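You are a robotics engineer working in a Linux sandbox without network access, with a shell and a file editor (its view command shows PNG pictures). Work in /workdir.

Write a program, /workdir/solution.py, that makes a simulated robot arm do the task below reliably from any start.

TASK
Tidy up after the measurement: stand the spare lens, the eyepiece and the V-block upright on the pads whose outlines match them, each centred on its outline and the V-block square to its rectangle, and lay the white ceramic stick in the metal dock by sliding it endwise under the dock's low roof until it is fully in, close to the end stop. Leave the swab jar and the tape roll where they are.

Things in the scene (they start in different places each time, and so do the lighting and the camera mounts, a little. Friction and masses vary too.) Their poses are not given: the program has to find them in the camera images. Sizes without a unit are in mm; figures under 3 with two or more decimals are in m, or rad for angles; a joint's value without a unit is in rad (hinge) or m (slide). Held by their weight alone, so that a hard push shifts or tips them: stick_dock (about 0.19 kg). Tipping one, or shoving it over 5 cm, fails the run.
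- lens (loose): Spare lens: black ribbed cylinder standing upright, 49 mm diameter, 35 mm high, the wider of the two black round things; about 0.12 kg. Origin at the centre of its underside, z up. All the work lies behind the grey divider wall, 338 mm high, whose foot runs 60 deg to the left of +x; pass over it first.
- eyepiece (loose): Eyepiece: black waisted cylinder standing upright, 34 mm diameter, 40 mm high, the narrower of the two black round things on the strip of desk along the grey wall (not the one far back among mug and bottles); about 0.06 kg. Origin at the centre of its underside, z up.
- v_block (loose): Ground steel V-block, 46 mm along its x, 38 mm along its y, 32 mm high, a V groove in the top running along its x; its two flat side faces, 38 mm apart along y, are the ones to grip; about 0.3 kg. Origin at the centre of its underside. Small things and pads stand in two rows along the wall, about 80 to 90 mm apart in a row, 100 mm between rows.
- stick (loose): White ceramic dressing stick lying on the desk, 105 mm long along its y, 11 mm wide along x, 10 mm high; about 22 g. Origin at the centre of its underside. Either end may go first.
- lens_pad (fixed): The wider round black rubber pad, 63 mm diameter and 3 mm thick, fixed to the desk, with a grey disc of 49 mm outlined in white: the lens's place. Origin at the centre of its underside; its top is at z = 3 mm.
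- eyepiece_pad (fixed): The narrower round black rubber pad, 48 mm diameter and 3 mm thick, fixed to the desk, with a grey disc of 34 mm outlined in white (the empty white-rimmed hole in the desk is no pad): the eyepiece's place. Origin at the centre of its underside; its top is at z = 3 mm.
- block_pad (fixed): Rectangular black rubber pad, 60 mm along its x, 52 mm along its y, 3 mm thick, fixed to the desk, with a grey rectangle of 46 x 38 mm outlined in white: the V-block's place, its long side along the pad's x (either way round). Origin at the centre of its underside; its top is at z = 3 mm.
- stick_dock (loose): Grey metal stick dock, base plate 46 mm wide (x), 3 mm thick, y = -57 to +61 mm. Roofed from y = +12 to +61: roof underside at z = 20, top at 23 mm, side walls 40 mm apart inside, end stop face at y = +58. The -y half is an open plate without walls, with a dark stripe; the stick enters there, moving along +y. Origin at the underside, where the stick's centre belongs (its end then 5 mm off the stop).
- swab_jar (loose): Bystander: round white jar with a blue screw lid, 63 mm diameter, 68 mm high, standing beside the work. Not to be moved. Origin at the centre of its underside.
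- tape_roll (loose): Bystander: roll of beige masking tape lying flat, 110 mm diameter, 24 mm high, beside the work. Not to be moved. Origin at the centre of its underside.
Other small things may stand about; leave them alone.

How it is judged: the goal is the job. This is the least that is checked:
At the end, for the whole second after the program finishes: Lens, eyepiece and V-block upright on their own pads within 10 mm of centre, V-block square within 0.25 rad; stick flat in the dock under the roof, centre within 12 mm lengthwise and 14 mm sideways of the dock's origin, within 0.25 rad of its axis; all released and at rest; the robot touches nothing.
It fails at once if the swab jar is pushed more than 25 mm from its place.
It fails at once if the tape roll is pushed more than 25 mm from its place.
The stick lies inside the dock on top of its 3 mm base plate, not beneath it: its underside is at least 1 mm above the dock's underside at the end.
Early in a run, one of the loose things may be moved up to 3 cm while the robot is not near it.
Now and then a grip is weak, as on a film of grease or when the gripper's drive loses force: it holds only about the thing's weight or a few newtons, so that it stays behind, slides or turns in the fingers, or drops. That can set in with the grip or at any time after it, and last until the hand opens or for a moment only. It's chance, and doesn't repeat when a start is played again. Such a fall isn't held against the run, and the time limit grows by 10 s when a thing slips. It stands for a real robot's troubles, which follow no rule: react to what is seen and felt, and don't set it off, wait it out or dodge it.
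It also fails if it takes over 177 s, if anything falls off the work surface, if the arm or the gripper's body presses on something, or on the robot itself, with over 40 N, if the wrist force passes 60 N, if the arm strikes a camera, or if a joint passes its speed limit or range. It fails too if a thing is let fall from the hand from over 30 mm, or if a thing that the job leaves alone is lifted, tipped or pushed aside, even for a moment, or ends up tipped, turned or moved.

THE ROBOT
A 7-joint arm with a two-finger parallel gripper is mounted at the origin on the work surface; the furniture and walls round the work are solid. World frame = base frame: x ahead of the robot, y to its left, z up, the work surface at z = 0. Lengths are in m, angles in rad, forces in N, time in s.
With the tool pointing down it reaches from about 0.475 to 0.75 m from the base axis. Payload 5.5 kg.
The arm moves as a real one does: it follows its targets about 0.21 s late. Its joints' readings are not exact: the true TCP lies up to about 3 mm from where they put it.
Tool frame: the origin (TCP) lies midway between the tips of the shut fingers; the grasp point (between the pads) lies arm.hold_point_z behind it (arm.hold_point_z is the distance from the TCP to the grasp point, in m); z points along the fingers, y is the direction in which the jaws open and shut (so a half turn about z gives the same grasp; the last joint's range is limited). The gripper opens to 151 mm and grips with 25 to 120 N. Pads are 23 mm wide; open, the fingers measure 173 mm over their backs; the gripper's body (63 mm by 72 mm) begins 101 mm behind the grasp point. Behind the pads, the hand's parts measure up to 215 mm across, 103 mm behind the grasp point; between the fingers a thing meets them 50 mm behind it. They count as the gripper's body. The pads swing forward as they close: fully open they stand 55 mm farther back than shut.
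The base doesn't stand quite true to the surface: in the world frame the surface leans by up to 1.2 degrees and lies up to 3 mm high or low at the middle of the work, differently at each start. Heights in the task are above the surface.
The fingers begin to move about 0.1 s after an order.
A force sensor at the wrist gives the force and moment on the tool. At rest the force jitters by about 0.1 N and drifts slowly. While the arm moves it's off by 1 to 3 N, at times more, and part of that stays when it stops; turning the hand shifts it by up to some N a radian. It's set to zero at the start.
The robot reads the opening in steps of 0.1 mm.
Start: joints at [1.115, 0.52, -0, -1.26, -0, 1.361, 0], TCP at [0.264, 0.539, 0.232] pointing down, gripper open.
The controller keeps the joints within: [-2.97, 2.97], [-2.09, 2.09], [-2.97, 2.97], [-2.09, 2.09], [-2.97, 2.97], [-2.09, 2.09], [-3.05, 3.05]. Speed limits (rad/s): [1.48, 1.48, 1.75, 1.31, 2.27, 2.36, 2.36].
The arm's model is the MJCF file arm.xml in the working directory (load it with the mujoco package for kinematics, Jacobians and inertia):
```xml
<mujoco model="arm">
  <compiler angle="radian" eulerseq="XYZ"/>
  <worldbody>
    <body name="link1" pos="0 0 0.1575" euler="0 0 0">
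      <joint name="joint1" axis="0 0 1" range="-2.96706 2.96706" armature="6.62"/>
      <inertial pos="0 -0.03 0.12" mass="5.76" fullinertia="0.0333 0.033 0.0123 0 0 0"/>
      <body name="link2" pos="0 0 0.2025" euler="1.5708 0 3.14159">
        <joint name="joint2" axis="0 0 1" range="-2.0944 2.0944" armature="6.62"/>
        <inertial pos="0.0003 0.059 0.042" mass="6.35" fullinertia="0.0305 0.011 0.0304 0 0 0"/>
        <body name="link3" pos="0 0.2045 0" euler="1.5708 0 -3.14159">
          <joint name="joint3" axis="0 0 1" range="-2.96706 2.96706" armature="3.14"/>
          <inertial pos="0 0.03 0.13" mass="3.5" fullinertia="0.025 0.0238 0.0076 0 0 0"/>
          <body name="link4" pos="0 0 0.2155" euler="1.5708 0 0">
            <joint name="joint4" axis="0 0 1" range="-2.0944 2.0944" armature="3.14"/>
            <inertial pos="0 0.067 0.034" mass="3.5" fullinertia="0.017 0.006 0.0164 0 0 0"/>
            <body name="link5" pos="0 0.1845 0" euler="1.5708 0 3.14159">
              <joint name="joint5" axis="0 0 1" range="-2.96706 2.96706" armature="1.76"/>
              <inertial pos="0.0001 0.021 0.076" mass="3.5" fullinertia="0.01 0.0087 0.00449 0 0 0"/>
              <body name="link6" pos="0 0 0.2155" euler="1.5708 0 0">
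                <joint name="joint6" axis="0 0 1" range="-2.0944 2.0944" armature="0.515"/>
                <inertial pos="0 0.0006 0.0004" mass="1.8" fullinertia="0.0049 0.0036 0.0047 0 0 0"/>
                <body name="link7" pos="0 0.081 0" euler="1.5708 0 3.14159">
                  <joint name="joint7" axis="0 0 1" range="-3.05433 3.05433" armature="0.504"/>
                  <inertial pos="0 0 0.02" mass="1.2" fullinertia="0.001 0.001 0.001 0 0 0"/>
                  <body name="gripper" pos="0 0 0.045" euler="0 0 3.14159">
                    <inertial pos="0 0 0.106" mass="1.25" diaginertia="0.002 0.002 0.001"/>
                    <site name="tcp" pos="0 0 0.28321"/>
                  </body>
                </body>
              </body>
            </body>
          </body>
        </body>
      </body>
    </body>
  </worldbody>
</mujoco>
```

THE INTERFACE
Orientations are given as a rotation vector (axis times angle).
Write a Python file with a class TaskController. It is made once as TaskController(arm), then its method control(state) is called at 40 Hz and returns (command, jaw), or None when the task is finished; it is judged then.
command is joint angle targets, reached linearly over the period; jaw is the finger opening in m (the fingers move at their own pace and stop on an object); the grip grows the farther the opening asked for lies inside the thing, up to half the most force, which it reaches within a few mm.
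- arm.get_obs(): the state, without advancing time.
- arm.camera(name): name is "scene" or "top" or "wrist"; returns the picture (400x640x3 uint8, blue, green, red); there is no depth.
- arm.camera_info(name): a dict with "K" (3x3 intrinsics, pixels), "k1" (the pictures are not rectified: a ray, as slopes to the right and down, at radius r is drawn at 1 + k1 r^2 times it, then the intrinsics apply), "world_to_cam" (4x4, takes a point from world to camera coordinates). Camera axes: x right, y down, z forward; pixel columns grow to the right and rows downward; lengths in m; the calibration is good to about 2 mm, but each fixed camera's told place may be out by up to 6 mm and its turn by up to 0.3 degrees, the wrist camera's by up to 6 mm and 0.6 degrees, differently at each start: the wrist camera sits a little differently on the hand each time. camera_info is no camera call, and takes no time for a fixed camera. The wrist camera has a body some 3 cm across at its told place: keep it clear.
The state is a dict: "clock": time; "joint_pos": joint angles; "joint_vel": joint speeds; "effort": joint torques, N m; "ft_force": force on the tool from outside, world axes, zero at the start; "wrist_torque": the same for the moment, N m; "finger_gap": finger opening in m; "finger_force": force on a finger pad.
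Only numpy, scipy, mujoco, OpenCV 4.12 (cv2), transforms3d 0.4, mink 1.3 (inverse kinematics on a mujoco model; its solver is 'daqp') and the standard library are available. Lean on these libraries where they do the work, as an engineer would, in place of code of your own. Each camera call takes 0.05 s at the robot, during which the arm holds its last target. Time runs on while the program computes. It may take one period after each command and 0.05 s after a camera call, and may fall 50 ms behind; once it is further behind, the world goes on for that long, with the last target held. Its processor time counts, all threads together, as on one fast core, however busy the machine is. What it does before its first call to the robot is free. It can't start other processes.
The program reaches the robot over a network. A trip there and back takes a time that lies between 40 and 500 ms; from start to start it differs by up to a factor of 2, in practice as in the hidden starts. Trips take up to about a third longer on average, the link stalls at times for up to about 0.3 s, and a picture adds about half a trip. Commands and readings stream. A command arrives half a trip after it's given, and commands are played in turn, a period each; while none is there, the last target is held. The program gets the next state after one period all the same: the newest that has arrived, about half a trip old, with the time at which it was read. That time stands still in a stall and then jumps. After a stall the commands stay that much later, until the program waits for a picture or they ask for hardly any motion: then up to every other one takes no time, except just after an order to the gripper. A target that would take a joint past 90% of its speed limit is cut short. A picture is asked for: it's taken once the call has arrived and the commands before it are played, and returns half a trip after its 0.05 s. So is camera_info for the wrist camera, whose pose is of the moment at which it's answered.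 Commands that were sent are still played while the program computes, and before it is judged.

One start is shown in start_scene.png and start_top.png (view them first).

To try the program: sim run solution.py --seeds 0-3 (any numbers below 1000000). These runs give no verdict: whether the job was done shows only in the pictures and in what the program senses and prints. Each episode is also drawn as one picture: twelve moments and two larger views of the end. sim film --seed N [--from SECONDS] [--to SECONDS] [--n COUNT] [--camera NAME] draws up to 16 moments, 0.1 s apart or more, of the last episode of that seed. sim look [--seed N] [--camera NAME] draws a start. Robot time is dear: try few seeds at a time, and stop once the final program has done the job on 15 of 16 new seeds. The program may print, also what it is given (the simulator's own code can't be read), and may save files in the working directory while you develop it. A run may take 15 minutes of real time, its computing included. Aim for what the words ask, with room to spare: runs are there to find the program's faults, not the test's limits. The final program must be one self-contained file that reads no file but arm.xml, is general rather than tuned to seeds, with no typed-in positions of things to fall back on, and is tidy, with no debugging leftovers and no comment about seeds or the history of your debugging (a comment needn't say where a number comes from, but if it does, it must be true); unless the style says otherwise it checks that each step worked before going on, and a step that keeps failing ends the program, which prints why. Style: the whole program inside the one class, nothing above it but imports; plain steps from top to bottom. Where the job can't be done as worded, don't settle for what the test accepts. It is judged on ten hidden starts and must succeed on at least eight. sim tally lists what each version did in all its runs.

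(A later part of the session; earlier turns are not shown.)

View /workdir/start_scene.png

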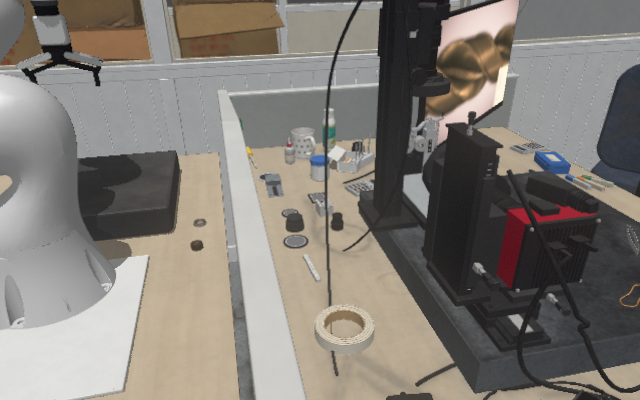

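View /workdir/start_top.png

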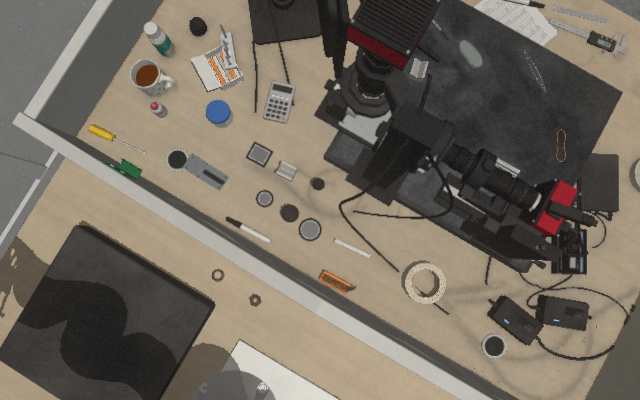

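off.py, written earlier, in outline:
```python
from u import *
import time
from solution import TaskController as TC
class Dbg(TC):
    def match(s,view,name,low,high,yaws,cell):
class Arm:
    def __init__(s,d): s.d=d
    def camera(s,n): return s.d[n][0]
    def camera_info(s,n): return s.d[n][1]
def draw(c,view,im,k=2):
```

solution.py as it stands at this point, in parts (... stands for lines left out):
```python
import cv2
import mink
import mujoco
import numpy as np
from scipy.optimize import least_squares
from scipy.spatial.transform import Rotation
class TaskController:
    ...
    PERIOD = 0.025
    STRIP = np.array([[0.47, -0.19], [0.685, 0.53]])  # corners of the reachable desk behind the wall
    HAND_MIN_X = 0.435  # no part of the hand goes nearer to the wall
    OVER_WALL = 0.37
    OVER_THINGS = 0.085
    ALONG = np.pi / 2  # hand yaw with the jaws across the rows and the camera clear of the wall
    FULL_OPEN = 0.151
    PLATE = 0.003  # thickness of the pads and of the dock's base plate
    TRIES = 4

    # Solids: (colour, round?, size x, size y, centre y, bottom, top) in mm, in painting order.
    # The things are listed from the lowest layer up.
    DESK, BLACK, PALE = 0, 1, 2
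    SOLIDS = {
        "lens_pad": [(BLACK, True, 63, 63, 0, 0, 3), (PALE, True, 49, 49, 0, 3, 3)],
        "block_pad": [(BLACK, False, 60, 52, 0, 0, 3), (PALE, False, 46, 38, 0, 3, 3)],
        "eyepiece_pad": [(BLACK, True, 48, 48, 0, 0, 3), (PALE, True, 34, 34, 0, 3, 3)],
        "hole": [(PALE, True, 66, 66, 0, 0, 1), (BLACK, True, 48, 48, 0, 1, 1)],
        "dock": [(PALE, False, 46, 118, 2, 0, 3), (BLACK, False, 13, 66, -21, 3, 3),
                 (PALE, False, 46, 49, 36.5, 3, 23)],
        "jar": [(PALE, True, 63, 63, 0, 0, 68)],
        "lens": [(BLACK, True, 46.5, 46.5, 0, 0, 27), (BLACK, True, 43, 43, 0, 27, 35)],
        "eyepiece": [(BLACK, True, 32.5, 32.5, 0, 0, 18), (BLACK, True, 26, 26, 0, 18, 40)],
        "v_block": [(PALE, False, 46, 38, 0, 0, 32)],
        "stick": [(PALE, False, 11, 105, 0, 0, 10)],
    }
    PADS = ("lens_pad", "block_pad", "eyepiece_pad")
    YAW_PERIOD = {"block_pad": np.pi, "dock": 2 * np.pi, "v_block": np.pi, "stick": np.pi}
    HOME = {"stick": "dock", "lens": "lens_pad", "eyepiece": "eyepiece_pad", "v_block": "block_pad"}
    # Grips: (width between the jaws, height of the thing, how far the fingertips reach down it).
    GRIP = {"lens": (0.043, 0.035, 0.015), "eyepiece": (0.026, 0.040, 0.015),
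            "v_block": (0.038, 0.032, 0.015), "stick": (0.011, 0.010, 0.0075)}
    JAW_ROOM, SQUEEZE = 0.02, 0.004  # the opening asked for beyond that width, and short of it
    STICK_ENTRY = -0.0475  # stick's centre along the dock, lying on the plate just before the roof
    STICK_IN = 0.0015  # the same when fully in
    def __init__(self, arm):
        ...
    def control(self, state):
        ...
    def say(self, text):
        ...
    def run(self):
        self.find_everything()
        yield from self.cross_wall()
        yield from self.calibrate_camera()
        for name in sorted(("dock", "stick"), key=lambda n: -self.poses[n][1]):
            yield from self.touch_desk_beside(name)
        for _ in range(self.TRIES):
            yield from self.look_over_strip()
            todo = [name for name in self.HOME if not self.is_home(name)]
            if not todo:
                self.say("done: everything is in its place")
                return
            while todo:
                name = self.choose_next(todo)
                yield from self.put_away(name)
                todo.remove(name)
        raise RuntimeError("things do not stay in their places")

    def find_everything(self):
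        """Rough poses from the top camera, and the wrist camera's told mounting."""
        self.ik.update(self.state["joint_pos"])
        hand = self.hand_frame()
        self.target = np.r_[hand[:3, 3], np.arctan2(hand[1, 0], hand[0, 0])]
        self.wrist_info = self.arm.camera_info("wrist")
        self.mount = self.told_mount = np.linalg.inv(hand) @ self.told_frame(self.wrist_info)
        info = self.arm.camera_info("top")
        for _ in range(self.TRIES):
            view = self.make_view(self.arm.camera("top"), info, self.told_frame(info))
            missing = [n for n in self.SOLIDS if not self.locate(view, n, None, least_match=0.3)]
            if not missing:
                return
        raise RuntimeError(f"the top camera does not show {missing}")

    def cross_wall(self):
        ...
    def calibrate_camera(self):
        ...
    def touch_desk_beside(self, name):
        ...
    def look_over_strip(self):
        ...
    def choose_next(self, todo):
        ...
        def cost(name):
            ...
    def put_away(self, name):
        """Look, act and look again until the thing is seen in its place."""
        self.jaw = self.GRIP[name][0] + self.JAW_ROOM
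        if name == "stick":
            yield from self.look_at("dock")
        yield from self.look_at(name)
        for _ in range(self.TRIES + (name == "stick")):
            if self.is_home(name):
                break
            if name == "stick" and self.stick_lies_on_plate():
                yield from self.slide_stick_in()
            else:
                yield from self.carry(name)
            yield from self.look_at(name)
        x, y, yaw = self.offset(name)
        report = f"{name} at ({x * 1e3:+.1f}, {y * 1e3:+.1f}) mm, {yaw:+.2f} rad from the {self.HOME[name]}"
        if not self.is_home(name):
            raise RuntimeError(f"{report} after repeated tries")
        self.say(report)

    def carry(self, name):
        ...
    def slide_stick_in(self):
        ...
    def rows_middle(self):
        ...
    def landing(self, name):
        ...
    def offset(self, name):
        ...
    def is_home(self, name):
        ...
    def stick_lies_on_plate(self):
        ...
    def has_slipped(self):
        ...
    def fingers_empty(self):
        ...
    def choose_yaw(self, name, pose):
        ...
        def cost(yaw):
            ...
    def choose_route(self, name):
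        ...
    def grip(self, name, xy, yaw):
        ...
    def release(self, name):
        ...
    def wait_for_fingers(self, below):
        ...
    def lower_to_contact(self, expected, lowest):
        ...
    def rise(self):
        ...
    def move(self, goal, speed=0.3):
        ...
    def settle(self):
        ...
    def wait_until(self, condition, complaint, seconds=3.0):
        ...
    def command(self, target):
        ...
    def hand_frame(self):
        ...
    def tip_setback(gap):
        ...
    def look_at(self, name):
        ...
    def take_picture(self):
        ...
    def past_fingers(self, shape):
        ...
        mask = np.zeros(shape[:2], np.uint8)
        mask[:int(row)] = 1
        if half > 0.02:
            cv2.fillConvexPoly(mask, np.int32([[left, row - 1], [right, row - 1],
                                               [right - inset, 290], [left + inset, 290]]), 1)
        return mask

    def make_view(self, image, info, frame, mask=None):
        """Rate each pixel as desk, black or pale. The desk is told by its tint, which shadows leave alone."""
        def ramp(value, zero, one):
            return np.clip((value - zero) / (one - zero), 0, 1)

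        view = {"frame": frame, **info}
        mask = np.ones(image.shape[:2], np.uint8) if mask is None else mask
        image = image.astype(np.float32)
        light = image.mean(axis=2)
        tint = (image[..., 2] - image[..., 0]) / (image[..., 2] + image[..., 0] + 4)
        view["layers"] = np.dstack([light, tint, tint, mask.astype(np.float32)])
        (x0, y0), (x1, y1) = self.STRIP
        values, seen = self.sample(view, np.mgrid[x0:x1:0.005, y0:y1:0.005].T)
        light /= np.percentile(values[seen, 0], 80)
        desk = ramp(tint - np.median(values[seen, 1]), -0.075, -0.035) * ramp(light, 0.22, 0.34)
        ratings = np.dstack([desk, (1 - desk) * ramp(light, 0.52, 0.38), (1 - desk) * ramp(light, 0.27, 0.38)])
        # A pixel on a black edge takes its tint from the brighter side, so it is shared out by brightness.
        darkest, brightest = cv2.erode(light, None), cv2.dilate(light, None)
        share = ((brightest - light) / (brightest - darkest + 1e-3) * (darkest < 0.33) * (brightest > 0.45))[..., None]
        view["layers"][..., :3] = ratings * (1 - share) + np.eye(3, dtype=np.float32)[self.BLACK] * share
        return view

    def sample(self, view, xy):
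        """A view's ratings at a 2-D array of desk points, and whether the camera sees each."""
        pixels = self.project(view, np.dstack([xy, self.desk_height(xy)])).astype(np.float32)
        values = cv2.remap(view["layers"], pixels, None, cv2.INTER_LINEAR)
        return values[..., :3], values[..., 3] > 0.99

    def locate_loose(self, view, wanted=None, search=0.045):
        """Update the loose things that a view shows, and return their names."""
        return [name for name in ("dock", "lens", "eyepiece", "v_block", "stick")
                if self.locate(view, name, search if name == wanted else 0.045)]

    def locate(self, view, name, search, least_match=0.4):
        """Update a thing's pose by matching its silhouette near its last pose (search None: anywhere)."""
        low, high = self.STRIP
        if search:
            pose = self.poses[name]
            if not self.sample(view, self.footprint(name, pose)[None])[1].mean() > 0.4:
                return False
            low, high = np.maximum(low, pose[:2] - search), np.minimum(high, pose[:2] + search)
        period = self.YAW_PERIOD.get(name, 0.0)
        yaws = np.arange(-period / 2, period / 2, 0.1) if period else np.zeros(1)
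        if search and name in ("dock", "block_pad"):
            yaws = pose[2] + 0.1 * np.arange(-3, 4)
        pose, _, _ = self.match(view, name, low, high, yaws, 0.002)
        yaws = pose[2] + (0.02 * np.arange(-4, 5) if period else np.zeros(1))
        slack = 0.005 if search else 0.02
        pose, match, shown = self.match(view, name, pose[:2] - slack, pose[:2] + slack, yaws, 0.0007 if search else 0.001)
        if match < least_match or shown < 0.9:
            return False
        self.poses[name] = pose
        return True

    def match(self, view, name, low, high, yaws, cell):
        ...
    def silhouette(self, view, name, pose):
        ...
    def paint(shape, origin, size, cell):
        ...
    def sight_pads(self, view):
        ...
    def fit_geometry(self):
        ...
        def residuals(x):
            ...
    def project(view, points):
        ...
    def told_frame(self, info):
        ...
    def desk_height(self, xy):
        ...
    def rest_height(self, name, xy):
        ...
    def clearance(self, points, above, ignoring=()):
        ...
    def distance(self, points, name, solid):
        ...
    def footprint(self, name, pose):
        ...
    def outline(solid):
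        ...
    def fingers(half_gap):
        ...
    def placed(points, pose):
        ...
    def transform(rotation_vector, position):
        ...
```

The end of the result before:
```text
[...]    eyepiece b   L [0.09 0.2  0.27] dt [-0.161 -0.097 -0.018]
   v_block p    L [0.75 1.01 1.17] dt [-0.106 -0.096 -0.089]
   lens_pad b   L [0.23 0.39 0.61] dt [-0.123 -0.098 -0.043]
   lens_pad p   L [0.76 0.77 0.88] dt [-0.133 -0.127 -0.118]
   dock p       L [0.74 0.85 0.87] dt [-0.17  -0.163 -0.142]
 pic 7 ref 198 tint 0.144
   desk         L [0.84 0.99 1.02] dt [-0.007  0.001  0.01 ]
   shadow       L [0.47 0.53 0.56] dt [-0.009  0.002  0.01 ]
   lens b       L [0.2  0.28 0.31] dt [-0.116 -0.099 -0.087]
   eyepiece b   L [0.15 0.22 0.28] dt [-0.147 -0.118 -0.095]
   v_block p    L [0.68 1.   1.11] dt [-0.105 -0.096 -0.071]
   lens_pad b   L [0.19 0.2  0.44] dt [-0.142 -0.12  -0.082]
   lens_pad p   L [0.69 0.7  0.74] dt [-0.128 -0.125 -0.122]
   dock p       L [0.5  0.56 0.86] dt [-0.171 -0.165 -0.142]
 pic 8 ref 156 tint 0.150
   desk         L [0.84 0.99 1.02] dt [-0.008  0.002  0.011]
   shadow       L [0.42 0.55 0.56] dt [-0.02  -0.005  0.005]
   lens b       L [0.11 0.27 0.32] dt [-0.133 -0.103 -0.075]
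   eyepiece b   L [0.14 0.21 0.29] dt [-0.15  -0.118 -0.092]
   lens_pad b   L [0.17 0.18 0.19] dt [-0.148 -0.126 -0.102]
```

```bash
cd /workdir; cat > a8.py <<'E'
from off import *
o=[]
for f,ii in (('d/r224962_1394.pkl',(1,3,6,8)),('d/r225043_1393.pkl',(1,6))):
    P,L=pickle.load(open(f,'rb'))
    for i in ii:o.append((255*(P[i]['im']/255)**.6).astype(np.uint8))
cv2.imwrite('o1.png',np.vstack([np.hstack(o[i:i+2]) for i in (0,2,4)]))
E
python a8.py
```

View /workdir/o1.png

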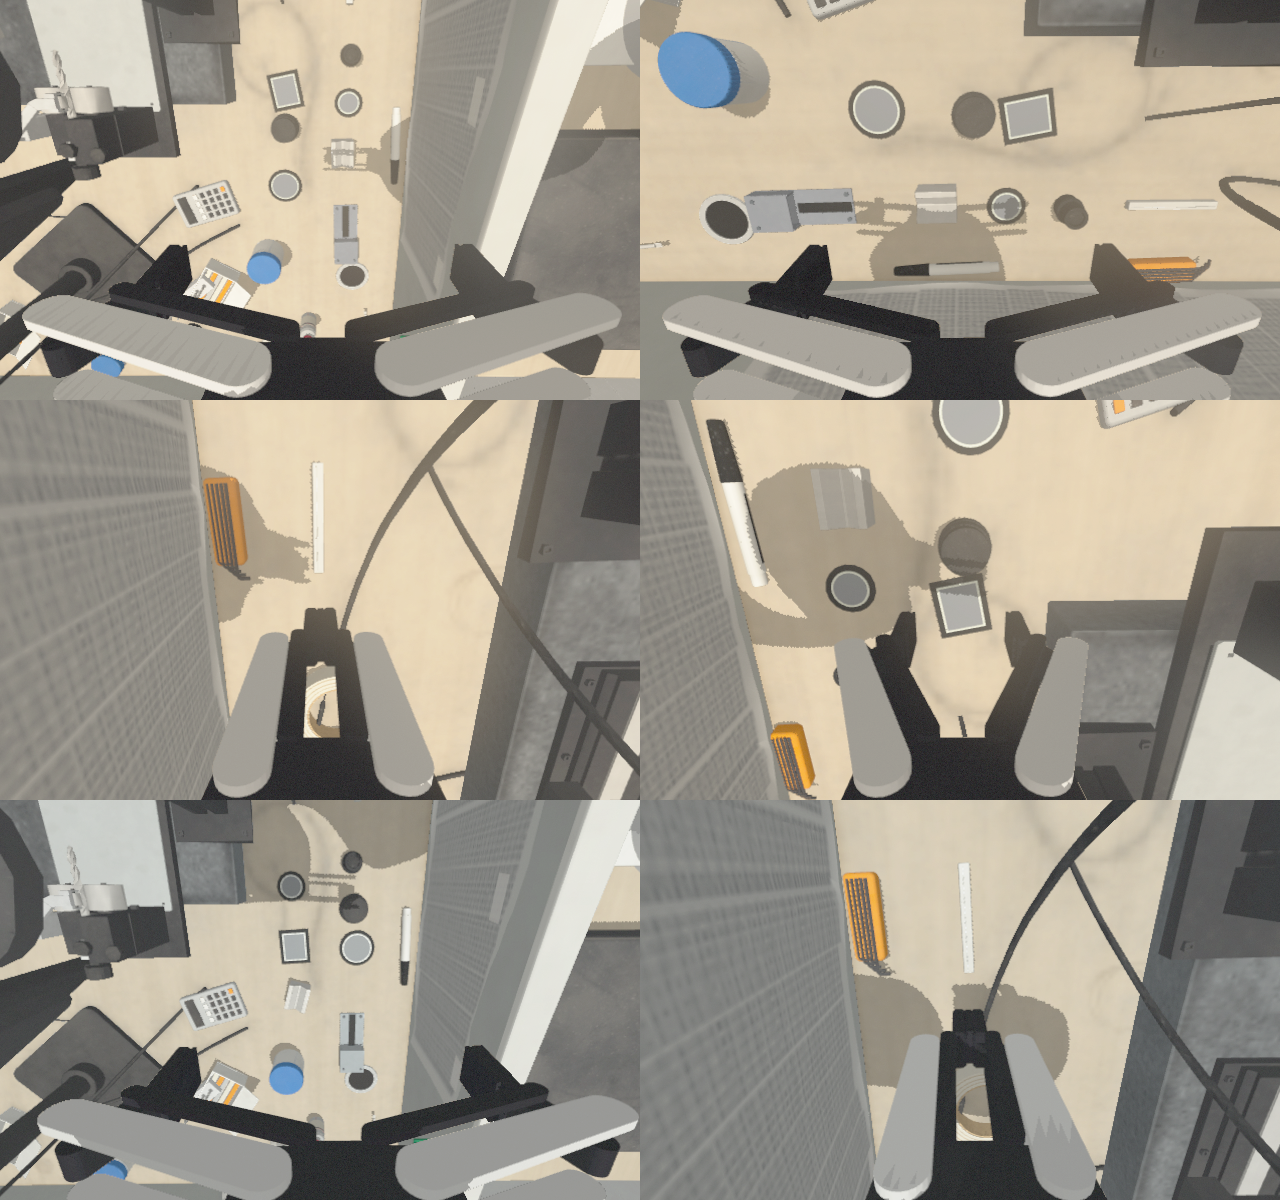

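```bash
cd /workdir; cat > a9.py <<'E'
from off import *
P,L=pickle.load(open('d/r224962_1394.pkl','rb'));Q,_=pickle.load(open('d/r225043_1393.pkl','rb'))
m=np.max([Q[i]['im'].mean(2) for i in (1,2,3,4,7)],0)<30;m[:230]=0;m=cv2.erode(m.astype(np.uint8),np.ones((7,7)))>0
for g in (1,2.2):
 for thr in (0,.3,.5,.6,.7):
  row=[]
  for sg in (10,15,22,30,45):
    X=[];Y=[]
    for i in (1,2,3,4,7):
        lin=(P[i]['im'].mean(2).astype(np.float32)/255)**g
        X.append(cv2.GaussianBlur(np.maximum(lin-thr**g,0),(0,0),sg)[m]);Y.append(cv2.blur(lin,(3,3))[m])
    X=np.concatenate(X);Y=np.concatenate(Y);row.append('%.3f(%.2f)'%(np.corrcoef(X,Y)[0,1],np.polyfit(X,Y,1)[0]))
  print(g,thr,row)
E
python a9.py
```

```text
1 0 ['0.776(1.05)', '0.634(0.88)', '0.496(0.70)', '0.407(0.62)', '0.306(0.58)']
1 0.3 ['0.679(1.83)', '0.528(1.41)', '0.396(1.04)', '0.309(0.85)', '0.190(0.61)']
1 0.5 ['0.425(2.33)', '0.317(1.64)', '0.236(1.19)', '0.182(0.95)', '0.097(0.55)']
1 0.6 ['0.403(3.76)', '0.306(2.69)', '0.236(2.03)', '0.188(1.67)', '0.106(1.03)']
1 0.7 ['0.309(7.13)', '0.257(5.61)', '0.231(5.07)', '0.213(4.95)', '0.153(3.85)']
2.2 0 ['0.700(0.97)', '0.546(0.75)', '0.414(0.57)', '0.330(0.47)', '0.225(0.38)']
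2.2 0.3 ['0.669(1.14)', '0.515(0.85)', '0.391(0.63)', '0.311(0.52)', '0.203(0.39)']
2.2 0.5 ['0.536(1.41)', '0.411(1.02)', '0.319(0.77)', '0.258(0.65)', '0.167(0.46)']
2.2 0.6 ['0.510(2.04)', '0.396(1.50)', '0.315(1.17)', '0.261(1.01)', '0.174(0.73)']
2.2 0.7 ['0.385(3.38)', '0.315(2.61)', '0.275(2.30)', '0.246(2.19)', '0.178(1.71)']
```

```bash
cd /workdir; sed -i "s/np.max(\[Q\[i\]\['im'\].mean(2) for i in (1,2,3,4,7)\],0)<30/np.max([P[i]['im'].mean(2) for i in (1,2,3,4,7)],0)<65/; s/m\[:230\]=0;/m[:230]=0;m[335:]=0;m[:,:130]=0;m[:,510:]=0;/; s/(10,15,22,30,45)/(6,10,15,22,30,45)/" a9.py; python a9.py
```

```text
1 0 ['0.746(0.65)', '0.496(0.37)', '0.309(0.21)', '0.181(0.13)', '0.104(0.09)', '0.025(0.03)']
1 0.3 ['-0.084(-0.18)', '-0.136(-0.17)', '-0.175(-0.17)', '-0.212(-0.19)', '-0.243(-0.23)', '-0.252(-0.28)']
1 0.5 ['-0.102(-0.43)', '-0.144(-0.33)', '-0.165(-0.29)', '-0.180(-0.28)', '-0.189(-0.30)', '-0.177(-0.30)']
1 0.6 ['-0.105(-0.78)', '-0.148(-0.60)', '-0.171(-0.53)', '-0.185(-0.51)', '-0.194(-0.54)', '-0.187(-0.55)']
1 0.7 ['-0.071(-1.29)', '-0.099(-1.00)', '-0.106(-0.84)', '-0.095(-0.70)', '-0.081(-0.61)', '-0.065(-0.50)']
2.2 0 ['0.158(0.04)', '0.000(0.00)', '-0.074(-0.01)', '-0.121(-0.01)', '-0.152(-0.02)', '-0.164(-0.02)']
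2.2 0.3 ['-0.092(-0.03)', '-0.134(-0.02)', '-0.160(-0.02)', '-0.181(-0.02)', '-0.198(-0.03)', '-0.196(-0.03)']
2.2 0.5 ['-0.102(-0.05)', '-0.135(-0.04)', '-0.149(-0.03)', '-0.156(-0.03)', '-0.162(-0.03)', '-0.155(-0.03)']
2.2 0.6 ['-0.105(-0.08)', '-0.142(-0.06)', '-0.160(-0.05)', '-0.168(-0.05)', '-0.176(-0.05)', '-0.173(-0.05)']
2.2 0.7 ['-0.068(-0.11)', '-0.093(-0.08)', '-0.099(-0.07)', '-0.088(-0.06)', '-0.075(-0.05)', '-0.066(-0.05)']
```

```bash
cd /workdir; cat > a9.py <<'E'
from off import *
P,L=pickle.load(open('d/r224962_1394.pkl','rb'));I=(1,2,3,4,7)
S=np.array([P[i]['im'].mean(2) for i in I],np.float32)
m=(S.max(0)<95)&(S.min(0)<35);m[:235]=0;m[335:]=0;m[:,:130]=0;m[:,510:]=0;m=cv2.erode(m.astype(np.uint8),np.ones((5,5)))>0
for g in (1,2.2):
 for thr in (0,.5,.6,.7,.75,.8):
  row=[]
  for sg in (10,15,22,30,45,70):
    lin=(S/255)**g
    X=np.array([cv2.GaussianBlur(np.maximum(l-thr**g,0),(0,0),sg)[m] for l in lin]);Y=np.array([cv2.blur(l,(3,3))[m] for l in lin])
    X=(X-X.mean(0)).ravel();Y=(Y-Y.mean(0)).ravel();row.append('%.2f(%.2f)'%(np.corrcoef(X,Y)[0,1],np.polyfit(X,Y,1)[0]))
  print(g,thr,row)
o=[cv2.applyColorMap(np.clip(P[i]['im'].mean(2)*2.5,0,255).astype(np.uint8),cv2.COLORMAP_TURBO) for i in (1,2,3,4,6,8)]
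cv2.imwrite('o1.png',np.vstack([np.hstack(o[i:i+2]) for i in (0,2,4)]))
E
python a9.py
```

View /workdir/o1.png

```text
1 0 ['0.55(0.20)', '0.53(0.16)', '0.53(0.15)', '0.53(0.15)', '0.48(0.15)', '0.41(0.13)']
1 0.5 ['0.37(0.26)', '0.42(0.23)', '0.47(0.23)', '0.50(0.24)', '0.47(0.22)', '0.41(0.19)']
1 0.6 ['0.36(0.43)', '0.42(0.40)', '0.48(0.41)', '0.51(0.43)', '0.49(0.39)', '0.42(0.31)']
1 0.7 ['0.25(0.65)', '0.33(0.72)', '0.42(0.88)', '0.49(1.02)', '0.50(1.00)', '0.45(0.85)']
1 0.75 ['0.14(0.57)', '0.20(0.71)', '0.28(1.02)', '0.37(1.42)', '0.42(1.70)', '0.41(1.75)']
1 0.8 ['0.10(0.68)', '0.15(0.90)', '0.22(1.37)', '0.32(2.11)', '0.40(2.74)', '0.41(2.94)']
2.2 0 ['0.37(0.02)', '0.41(0.02)', '0.46(0.02)', '0.48(0.02)', '0.43(0.02)', '0.35(0.02)']
2.2 0.5 ['0.31(0.03)', '0.37(0.03)', '0.43(0.03)', '0.45(0.03)', '0.41(0.02)', '0.33(0.02)']
2.2 0.6 ['0.28(0.04)', '0.34(0.04)', '0.41(0.04)', '0.44(0.04)', '0.39(0.04)', '0.31(0.03)']
2.2 0.7 ['0.18(0.05)', '0.24(0.05)', '0.32(0.07)', '0.38(0.08)', '0.38(0.08)', '0.32(0.06)']
2.2 0.75 ['0.10(0.04)', '0.15(0.05)', '0.22(0.07)', '0.29(0.11)', '0.33(0.13)', '0.32(0.13)']
2.2 0.8 ['0.06(0.04)', '0.10(0.05)', '0.15(0.08)', '0.22(0.13)', '0.28(0.18)', '0.28(0.19)']
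```

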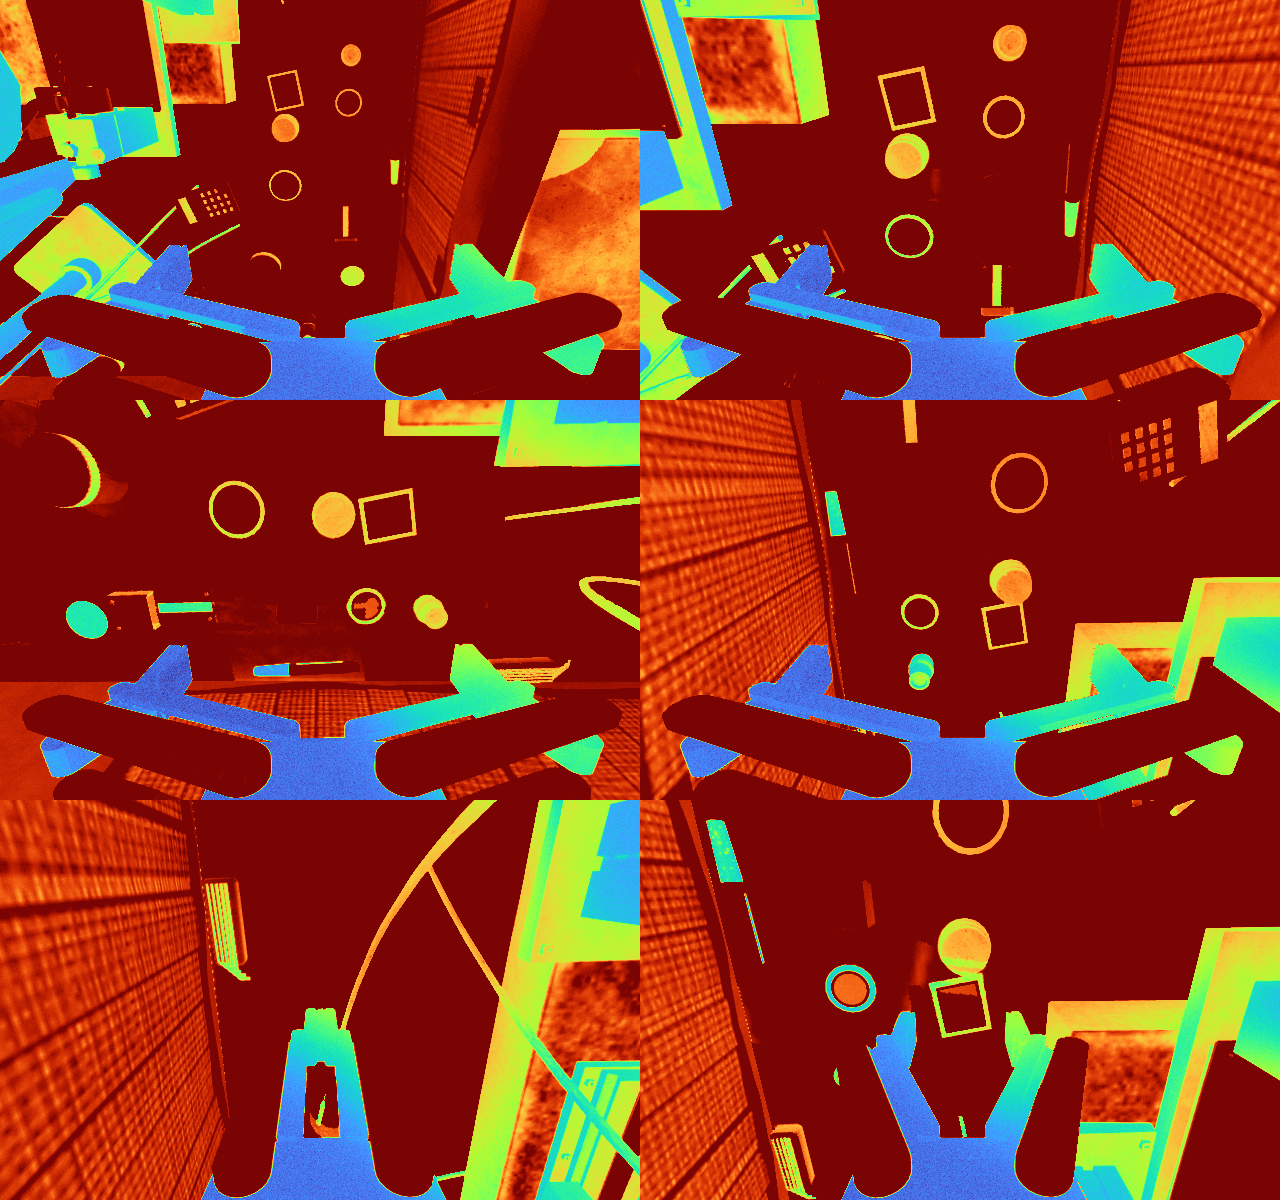

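```bash
cd /workdir; python - <<'E'
s=open('solution.py').read()
a=s.index('    def make_view');b=s.index('    def sample')
s=s[:a]+'''    def make_view(self, image, info, frame, mask=None):
        """Rate each pixel as desk, black or pale. The desk is told by its tint, which shadows leave alone."""
        def ramp(value, zero, one):
            return np.clip((value - zero) / (one - zero), 0, 1)

        def light_and_tint(bgr):
            return bgr.mean(axis=-1), (bgr[..., 2] - bgr[..., 0]) / (bgr[..., 2] + bgr[..., 0] + 0.02)

        mask = np.ones(image.shape[:2], np.uint8) if mask is None else mask
        view = {"frame": frame, "layers": np.dstack([image, mask]).astype(np.float32), **info}
        (x0, y0), (x1, y1) = self.STRIP
        colours, seen = self.sample(view, np.mgrid[x0:x1:0.005, y0:y1:0.005].T)
        light = colours[seen].mean(axis=1)
        low, lit, high = np.percentile(light, [60, 80, 90])
        desk_colour = np.median(colours[seen][(light >= low) & (light <= high)], axis=0) / np.float32(lit)
        desk_tint = light_and_tint(desk_colour)[1]
        image = image / np.float32(lit)

        # A smudge on the glass veils dark things with the desk's colour; the nearest black shows how much.
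        light, tint = light_and_tint(cv2.blur(image, (3, 3)))
        black = (light < 0.33) | ((light < 0.5) & (tint < desk_tint - 0.025))
        nearest_black = cv2.erode(np.where(black, light, np.float32(1)), np.ones((35, 35), np.uint8))
        veil = cv2.blur(np.clip(nearest_black - 0.18, 0, 0.25) * (nearest_black < 1), (11, 11))[..., None]
        light, tint = light_and_tint(np.maximum(image - veil * desk_colour, 0) / (1 - veil))

        desk = ramp(tint - desk_tint, -0.065, -0.03) * ramp(light, 0.22, 0.34)
        ratings = np.dstack([desk, (1 - desk) * ramp(light, 0.5, 0.36), (1 - desk) * ramp(light, 0.27, 0.38)])
        # A pixel on a black edge takes its tint from the brighter side, so it is shared out by brightness.
        darkest, brightest = cv2.erode(light, None), cv2.dilate(light, None)
        edge = (darkest < 0.33) & (brightest > 0.45)
        share = (edge * (brightest - light) / (brightest - darkest + 1e-3))[..., None]
        view["layers"][..., :3] = ratings * (1 - share) + np.eye(3, dtype=np.float32)[self.BLACK] * share
        return view

'''+s[b:]
s=s.replace('(PALE, True, 49, 49','(PALE, True, 51, 51').replace('(PALE, False, 46, 38, 0, 3, 3)','(PALE, False, 48, 40, 0, 3, 3)').replace('(PALE, True, 34, 34','(PALE, True, 36, 36')
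open('solution.py','w').write(s)
E
cat > rp.py <<'E'
from off import *
import sys
class D(TC):
    def match(s,view,name,low,high,yaws,cell):
        r=super().match(view,name,low,high,yaws,cell)
        if cell<.002 and r[2]>=.9:
            t=''
            if name in s.HOME and s.HOME[name] in s.poses:
                old=s.poses.get(name);s.poses[name]=r[0];o=np.array(s.offset(name))*[1e3,1e3,57.3]
                if old is None: del s.poses[name]
                else: s.poses[name]=old
                if np.hypot(*o[:2])<12:t='@(%.1f,%.1f,%.0f)'%tuple(o)
            s.out.append('%s%s %.2f'%(name,t,r[1]))
        return r
c=D(None)
for f in sys.argv[1:]:
    P,L=pickle.load(open(f,'rb'));print(f)
    for i,p in enumerate(P):
        c.out=[];c.poses={k:v.copy() for k,v in p['before'].items()};c.plane=p['plane'];t=time.time()
        v=c.make_view(p['im'],p['info'],p['frame'],p['mask']);t=time.time()-t
        if i==0:[c.locate(v,n,None,.3) for n in c.SOLIDS]
        elif i<5:c.sight_pads({**v,'hand':0})
        else:c.locate_loose(v)
        print(' ',i,' | '.join(c.out))
print(t)
E
python rp.py d/r224962_1394.pkl d/r225043_1393.pkl d/r225045_1395.pkl
cat > lay.py <<'E'
from off import *
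import sys
c=TC(None);o=[]
for a in sys.argv[1:]:
    f,i=a.split(':');p=pickle.load(open(glob.glob('d/r*'+f+'*')[0],'rb'))[0][int(i)];c.plane=p['plane']
    v=c.make_view(p['im'],p['info'],p['frame'],p['mask'])
    o.append(np.vstack([cv2.resize(x[40:200,240:400],None,fx=2.5,fy=2.5,interpolation=0) for x in (p['im'],np.uint8(v['layers'][...,:3]*255))]))
cv2.imwrite('o1.png',np.hstack(o))
E
python lay.py 1394:8 1394:2 1393:9 1393:11
```

View /workdir/o1.png

```text
d/r224962_1394.pkl
  0 lens_pad 0.79 | block_pad 0.76 | eyepiece_pad 0.72 | hole 0.81 | dock 0.88 | jar 0.79 | lens 0.82 | eyepiece 0.74 | v_block 0.85 | stick 0.76
  1 lens_pad 0.85 | block_pad 0.86 | eyepiece_pad 0.84
  2 lens_pad 0.88 | block_pad 0.91 | eyepiece_pad 0.88
  3 lens_pad 0.90 | block_pad 0.91 | eyepiece_pad 0.87
  4 lens_pad 0.91 | block_pad 0.86 | eyepiece_pad 0.87
  5 dock 0.94
  6 stick 0.87
  7 lens 0.88 | eyepiece 0.83 | v_block 0.85
  8 lens 0.91 | v_block 0.91
  9 lens 0.88 | v_block 0.91
  10 lens 0.89 | v_block 0.90
d/r225043_1393.pkl
  0 lens_pad 0.77 | block_pad 0.78 | eyepiece_pad 0.73 | hole 0.77 | dock 0.88 | jar 0.82 | lens 0.83 | eyepiece 0.75 | v_block 0.85 | stick 0.75
  1 lens_pad 0.85 | block_pad 0.85 | eyepiece_pad 0.85
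  2 lens_pad 0.89 | block_pad 0.89 | eyepiece_pad 0.90
  3 lens_pad 0.88 | block_pad 0.90 | eyepiece_pad 0.90
  4 lens_pad 0.89 | block_pad 0.90 | eyepiece_pad 0.88
  5 dock 0.94
  6 stick 0.83
  7 lens 0.90 | eyepiece 0.88 | v_block 0.94
  8 lens 0.93 | eyepiece 0.92
  9 lens@(-0.0,1.4,0) 0.86
  10 eyepiece 0.92
  11 eyepiece@(0.4,0.5,0) 0.88
  12 dock 0.95
  13 stick 0.83
  14 v_block 0.93 | stick 0.85
  15 dock 0.92 | stick@(-0.2,-0.3,1) 0.81
  16 v_block 0.92
  17 lens@(1.4,-0.9,0) 0.85 | eyepiece@(0.6,-0.4,0) 0.90 | v_block@(-0.1,0.0,-0) 0.54
  18 lens@(0.3,0.3,0) 0.73 | eyepiece@(-0.2,0.1,0) 0.85 | v_block@(-0.8,-1.0,0) 0.42
  19 lens@(0.1,1.7,0) 0.86 | v_block@(-0.5,-0.6,-0) 0.83
  20 lens@(0.3,0.1,0) 0.74 | eyepiece@(-0.3,-0.0,0) 0.85 | v_block@(-0.9,-1.4,0) 0.44
  21 lens@(0.1,1.5,0) 0.84 | v_block@(-0.7,-0.6,-0) 0.83
  22 lens@(0.2,0.1,0) 0.74 | eyepiece@(-0.3,-0.0,0) 0.85 | v_block@(-1.0,-1.3,0) 0.42
  23 lens@(0.1,1.6,0) 0.84 | v_block@(-0.6,-0.5,-1) 0.83
d/r225045_1395.pkl
  0 lens_pad 0.79 | block_pad 0.77 | eyepiece_pad 0.73 | hole 0.78 | dock 0.88 | jar 0.76 | lens 0.81 | eyepiece 0.70 | v_block 0.87 | stick 0.70
  1 lens_pad 0.87 | block_pad 0.83 | eyepiece_pad 0.81
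  2 lens_pad 0.91 | block_pad 0.88 | eyepiece_pad 0.86
  3 lens_pad 0.90 | block_pad 0.87 | eyepiece_pad 0.86
  4 lens_pad 0.88 | block_pad 0.85 | eyepiece_pad 0.87
  5 stick 0.84
  6 dock 0.94
  7 lens 0.91 | eyepiece 0.88 | v_block 0.85
  8 eyepiece 0.93
  9 lens 0.94 | eyepiece@(0.6,0.6,0) 0.88
  10 v_block 0.91
  11 eyepiece@(0.7,0.1,0) 0.89 | v_block@(0.4,0.7,-0) 0.47
  12 lens 0.93
  13 lens@(-0.3,2.3,0) 0.78 | v_block@(0.5,1.1,-0) 0.68
  14 dock 0.95
  15 stick 0.83
  16 dock 0.95 | stick 0.79
  17 dock 0.91 | stick@(0.8,-1.2,-2) 0.70
  18 lens@(-1.6,0.1,0) 0.79 | eyepiece@(-0.4,0.6,0) 0.82 | v_block@(-0.9,-2.1,1) 0.58
0.018615007400512695
```

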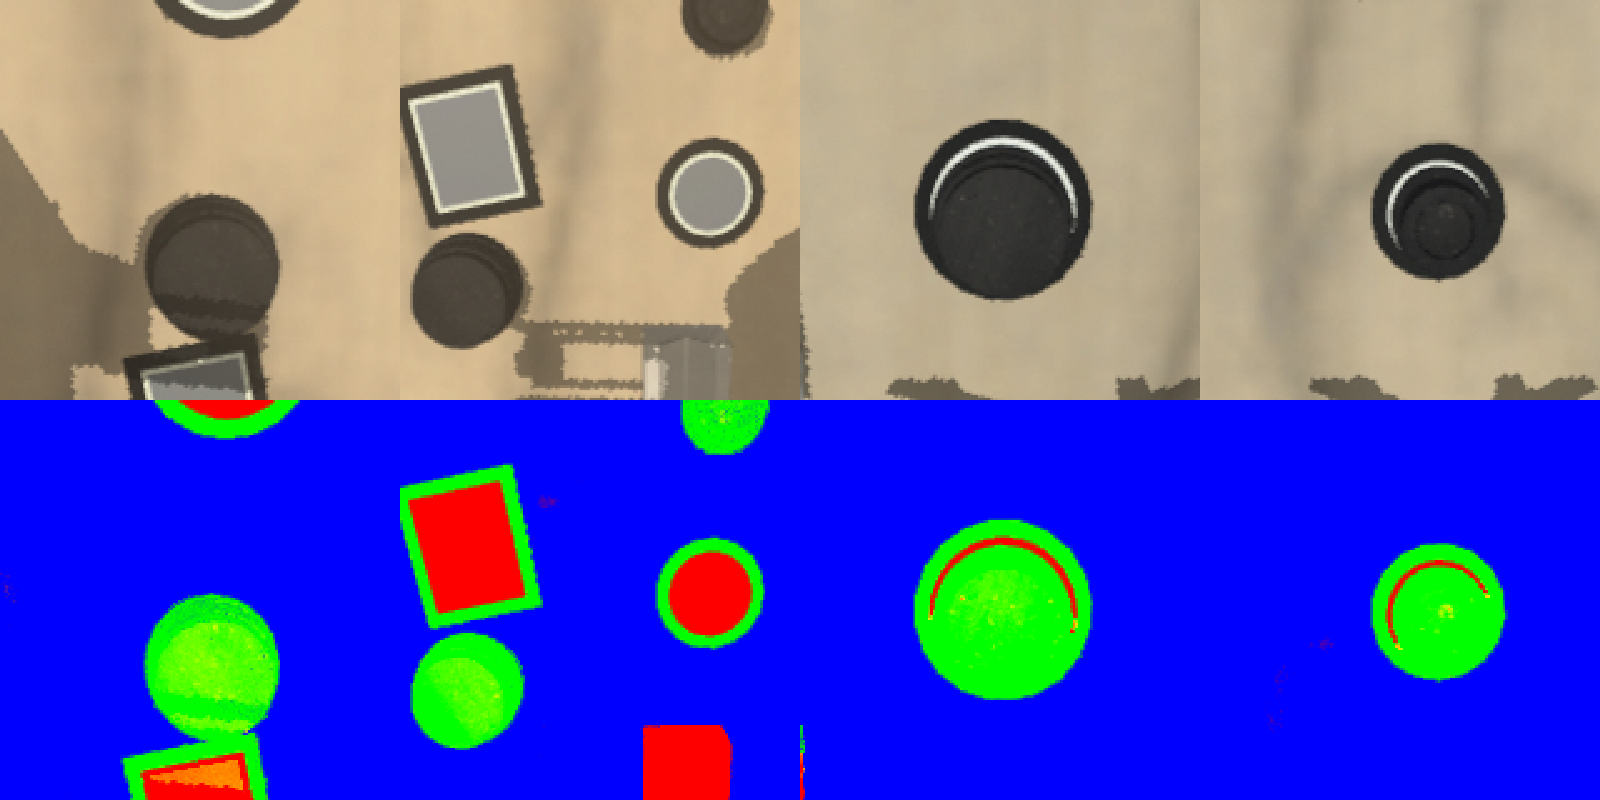

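```bash
cd /workdir; python - <<'E'
s=open('solution.py').read()
def rep(a,b):
    global s
    assert s.count(a)==1,a
    s=s.replace(a,b)
rep('''[(PALE, False, 46, 38, 0, 0, 32)],''','''[(PALE, False, 46, 38, 0, 0, 22), (PALE, False, 46, 10, -14, 22, 32),
                    (PALE, False, 46, 10, 14, 22, 32)],''')
rep(', least_match=0.3)',')');rep(', least_match=0.4)',')');rep('match < least_match','match < 0.3')
rep('''            if not todo:
                self.say("done: everything is in its place")
                return
            while todo:
                name = self.choose_next(todo)
                yield from self.put_away(name)
                todo.remove(name)
''','''            handled = False
            while todo:
                name = self.choose_next(todo)
                handled |= yield from self.put_away(name)
                todo.remove(name)
            if not handled:
                self.say("done: everything is in its place")
                return
''')
rep('''until the thing is seen in its place."""''','''until the thing is seen in its place; True if it had to be handled."""''')
rep('''        for _ in range(self.TRIES + (name == "stick")):
''','''        astray = not self.is_home(name)
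        for _ in range(self.TRIES + (name == "stick")):
''')
rep('''        self.say(report)
''','''        self.say(report)
        return astray
''')
open('solution.py','w').write(s)
E
sed -i 's/None,.3)/None)/' rp.py; python rp.py d/r225043_1393.pkl d/r225045_1395.pkl | grep -o "v_block[^|]*" | xargs
cat solution.py devtail.py > dev.py; sim run dev.py --seeds 1,3,4,5 || sim run dev.py --seeds 3-6
```

```text
v_block 0.87 v_block 0.93 v_block 0.95 v_block 0.94 v_block@(0.6,-0.0,0) 0.58 v_block@(1.0,-0.8,-1) 0.38 v_block@(-0.0,-0.5,-0) 0.87 v_block@(0.7,-1.5,0) 0.38 v_block@(-0.0,-0.4,-0) 0.85 v_block@(0.7,-1.5,1) 0.38 v_block@(0.1,-0.4,-0) 0.84 v_block 0.87 v_block 0.91 v_block 0.94 v_block@(0.8,0.6,-0) 0.52 v_block@(0.3,1.2,-0) 0.76 v_block@(0.7,-2.1,1) 0.61
seed 1: ran (130.28 s, 4.07 s of it while the program computed)
  peaks (forces smoothed over 0.04 s; joint_speed as a share of its limit): {'wrist_N': 26.32, 'joint_speed': 0.65}
  printed:
      14.6 s  camera calibrated on 12 sightings, misfit 0.1 mm
      26.1 s  desk felt +0.1 mm from where it was expected
      36.7 s  desk felt +0.6 mm from where it was expected
      45.0 s  lens: fingers shut to 40.4 mm with 46 N
      45.0 s  carrying the lens 22 mm above the desk
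      53.4 s  lens felt to land, +0.7 mm from the expected height
      56.2 s  lens at (-0.9, +1.6) mm, +0.00 rad from the lens_pad
      61.3 s  v_block: fingers shut to 36.6 mm with 35 N
      61.3 s  carrying the v_block 22 mm above the desk
      62.8 s  v_block slipped from the fingers
      68.5 s  v_block: fingers shut to 35.6 mm with 54 N
      68.5 s  carrying the v_block 22 mm above the desk
      76.9 s  v_block felt to land, +1.0 mm from the expected height
      79.7 s  v_block at (+0.0, +0.0) mm, +0.00 rad from the block_pad
      84.6 s  eyepiece: fingers shut to 24.7 mm with 60 N
      84.6 s  carrying the eyepiece 22 mm above the desk
      92.8 s  eyepiece felt to land, +0.9 mm from the expected height
      95.6 s  eyepiece at (-0.3, +0.3) mm, +0.00 rad from the eyepiece_pad
     104.6 s  stick: fingers shut to 8.0 mm with 31 N
     104.6 s  carrying the stick 14 mm above the desk
     115.0 s  stick felt to land, +0.0 mm from the expected height
     121.0 s  stick: fingers shut to 7.8 mm with 30 N
     126.3 s  stick at (-0.1, -1.9) mm, +0.01 rad from the dock
     128.6 s  done: everything is in its place
    d/r226238_1674.pkl
seed 3: ran (126.98 s, 3.86 s of it while the program computed)
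  peaks (forces smoothed over 0.04 s; joint_speed as a share of its limit): {'wrist_N': 25.69, 'joint_speed': 0.65}
  printed:
      14.6 s  camera calibrated on 12 sightings, misfit 0.1 mm
      25.6 s  desk felt +0.8 mm from where it was expected
      36.7 s  desk felt -1.0 mm from where it was expected
      45.2 s  eyepiece: fingers shut to 24.6 mm with 60 N
      45.2 s  carrying the eyepiece 22 mm above the desk
      53.3 s  eyepiece felt to land, +1.7 mm from the expected height
      56.0 s  eyepiece at (+0.5, +0.5) mm, +0.00 rad from the eyepiece_pad
      60.9 s  lens: fingers shut to 40.4 mm with 49 N
      60.9 s  carrying the lens 22 mm above the desk
      69.6 s  lens felt to land, +0.1 mm from the expected height
      72.4 s  lens at (+0.5, +1.8) mm, +0.00 rad from the lens_pad
      77.9 s  v_block: fingers shut to 35.6 mm with 55 N
      77.9 s  carrying the v_block 22 mm above the desk
      87.4 s  v_block felt to land, -0.4 mm from the expected height
      90.3 s  v_block at (+0.0, +0.0) mm, -0.00 rad from the block_pad
      99.5 s  stick: fingers shut to 7.8 mm with 30 N
      99.5 s  carrying the stick 14 mm above the desk
     110.7 s  stick felt to land, +0.3 mm from the expected height
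     116.8 s  stick: fingers shut to 7.8 mm with 30 N
     122.4 s  stick at (-0.8, -1.7) mm, +0.01 rad from the dock
     125.3 s  done: everything is in its place
    d/r226225_1672.pkl
seed 4: ran (134.35 s, 4.08 s of it while the program computed)
  peaks (forces smoothed over 0.04 s; joint_speed as a share of its limit): {'wrist_N': 19.62, 'joint_speed': 0.65}
  printed:
      15.8 s  camera calibrated on 12 sightings, misfit 0.1 mm
      26.3 s  desk felt +3.8 mm from where it was expected
      35.8 s  desk felt +3.5 mm from where it was expected
      44.9 s  eyepiece: fingers shut to 24.7 mm with 60 N
      44.9 s  carrying the eyepiece 22 mm above the desk
      55.4 s  eyepiece felt to land, +0.6 mm from the expected height
      58.6 s  eyepiece at (+0.4, +1.3) mm, +0.00 rad from the eyepiece_pad
      64.0 s  lens: fingers shut to 40.4 mm with 46 N
      64.0 s  carrying the lens 22 mm above the desk
      74.0 s  lens felt to land, +1.2 mm from the expected height
      77.3 s  lens at (-1.3, +2.4) mm, +0.00 rad from the lens_pad
      82.8 s  v_block: fingers shut to 35.6 mm with 54 N
      82.8 s  carrying the v_block 22 mm above the desk
      93.1 s  v_block felt to land, +0.2 mm from the expected height
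      96.3 s  v_block at (+0.7, +0.1) mm, +0.01 rad from the block_pad
     105.8 s  stick: fingers shut to 8.0 mm with 30 N
     105.8 s  carrying the stick 14 mm above the desk
     117.8 s  stick felt to land, +0.6 mm from the expected height
     124.1 s  stick: fingers shut to 7.8 mm with 30 N
     129.7 s  stick at (-0.2, +2.2) mm, +0.02 rad from the dock
     132.6 s  done: everything is in its place
    d/r226237_1676.pkl
seed 5: ran (102.74 s, 3.41 s of it while the program computed)
  peaks (forces smoothed over 0.04 s; joint_speed as a share of its limit): {'wrist_N': 24.49, 'joint_speed': 0.65}
  printed:
      15.0 s  camera calibrated on 12 sightings, misfit 0.1 mm
      24.0 s  desk felt +4.8 mm from where it was expected
      34.8 s  desk felt +0.3 mm from where it was expected
      43.5 s  lens: fingers shut to 40.4 mm with 47 N
      43.5 s  carrying the lens 22 mm above the desk
      52.7 s  lens felt to land, +0.3 mm from the expected height
      55.8 s  lens at (-0.4, +2.5) mm, +0.00 rad from the lens_pad
      60.5 s  eyepiece: fingers shut to 24.7 mm with 60 N
      60.5 s  carrying the eyepiece 22 mm above the desk
      69.3 s  eyepiece felt to land, +1.3 mm from the expected height
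      72.2 s  eyepiece at (-0.4, +0.9) mm, +0.00 rad from the eyepiece_pad
      77.4 s  v_block: fingers shut to 35.6 mm with 54 N
      77.4 s  carrying the v_block 22 mm above the desk
      79.0 s  v_block slipped from the fingers
      84.8 s  v_block: fingers shut to 35.6 mm with 54 N
      84.8 s  carrying the v_block 22 mm above the desk
      94.2 s  v_block felt to land, +0.1 mm from the expected height
      97.2 s  v_block is not where it was expected
      99.1 s  v_block is not where it was expected
     101.1 s  v_block is not where it was expected
     101.1 s  stopped: the v_block cannot be found standing on the desk
    d/r226214_1673.pkl
seed 1 drawn, picture: /workdir/pics/film_15_1.png
seed 3 drawn, picture: /workdir/pics/film_15_3.png
seed 4 drawn, picture: /workdir/pics/film_15_4.png
seed 5 drawn, picture: /workdir/pics/film_15_5.png
4 run
```

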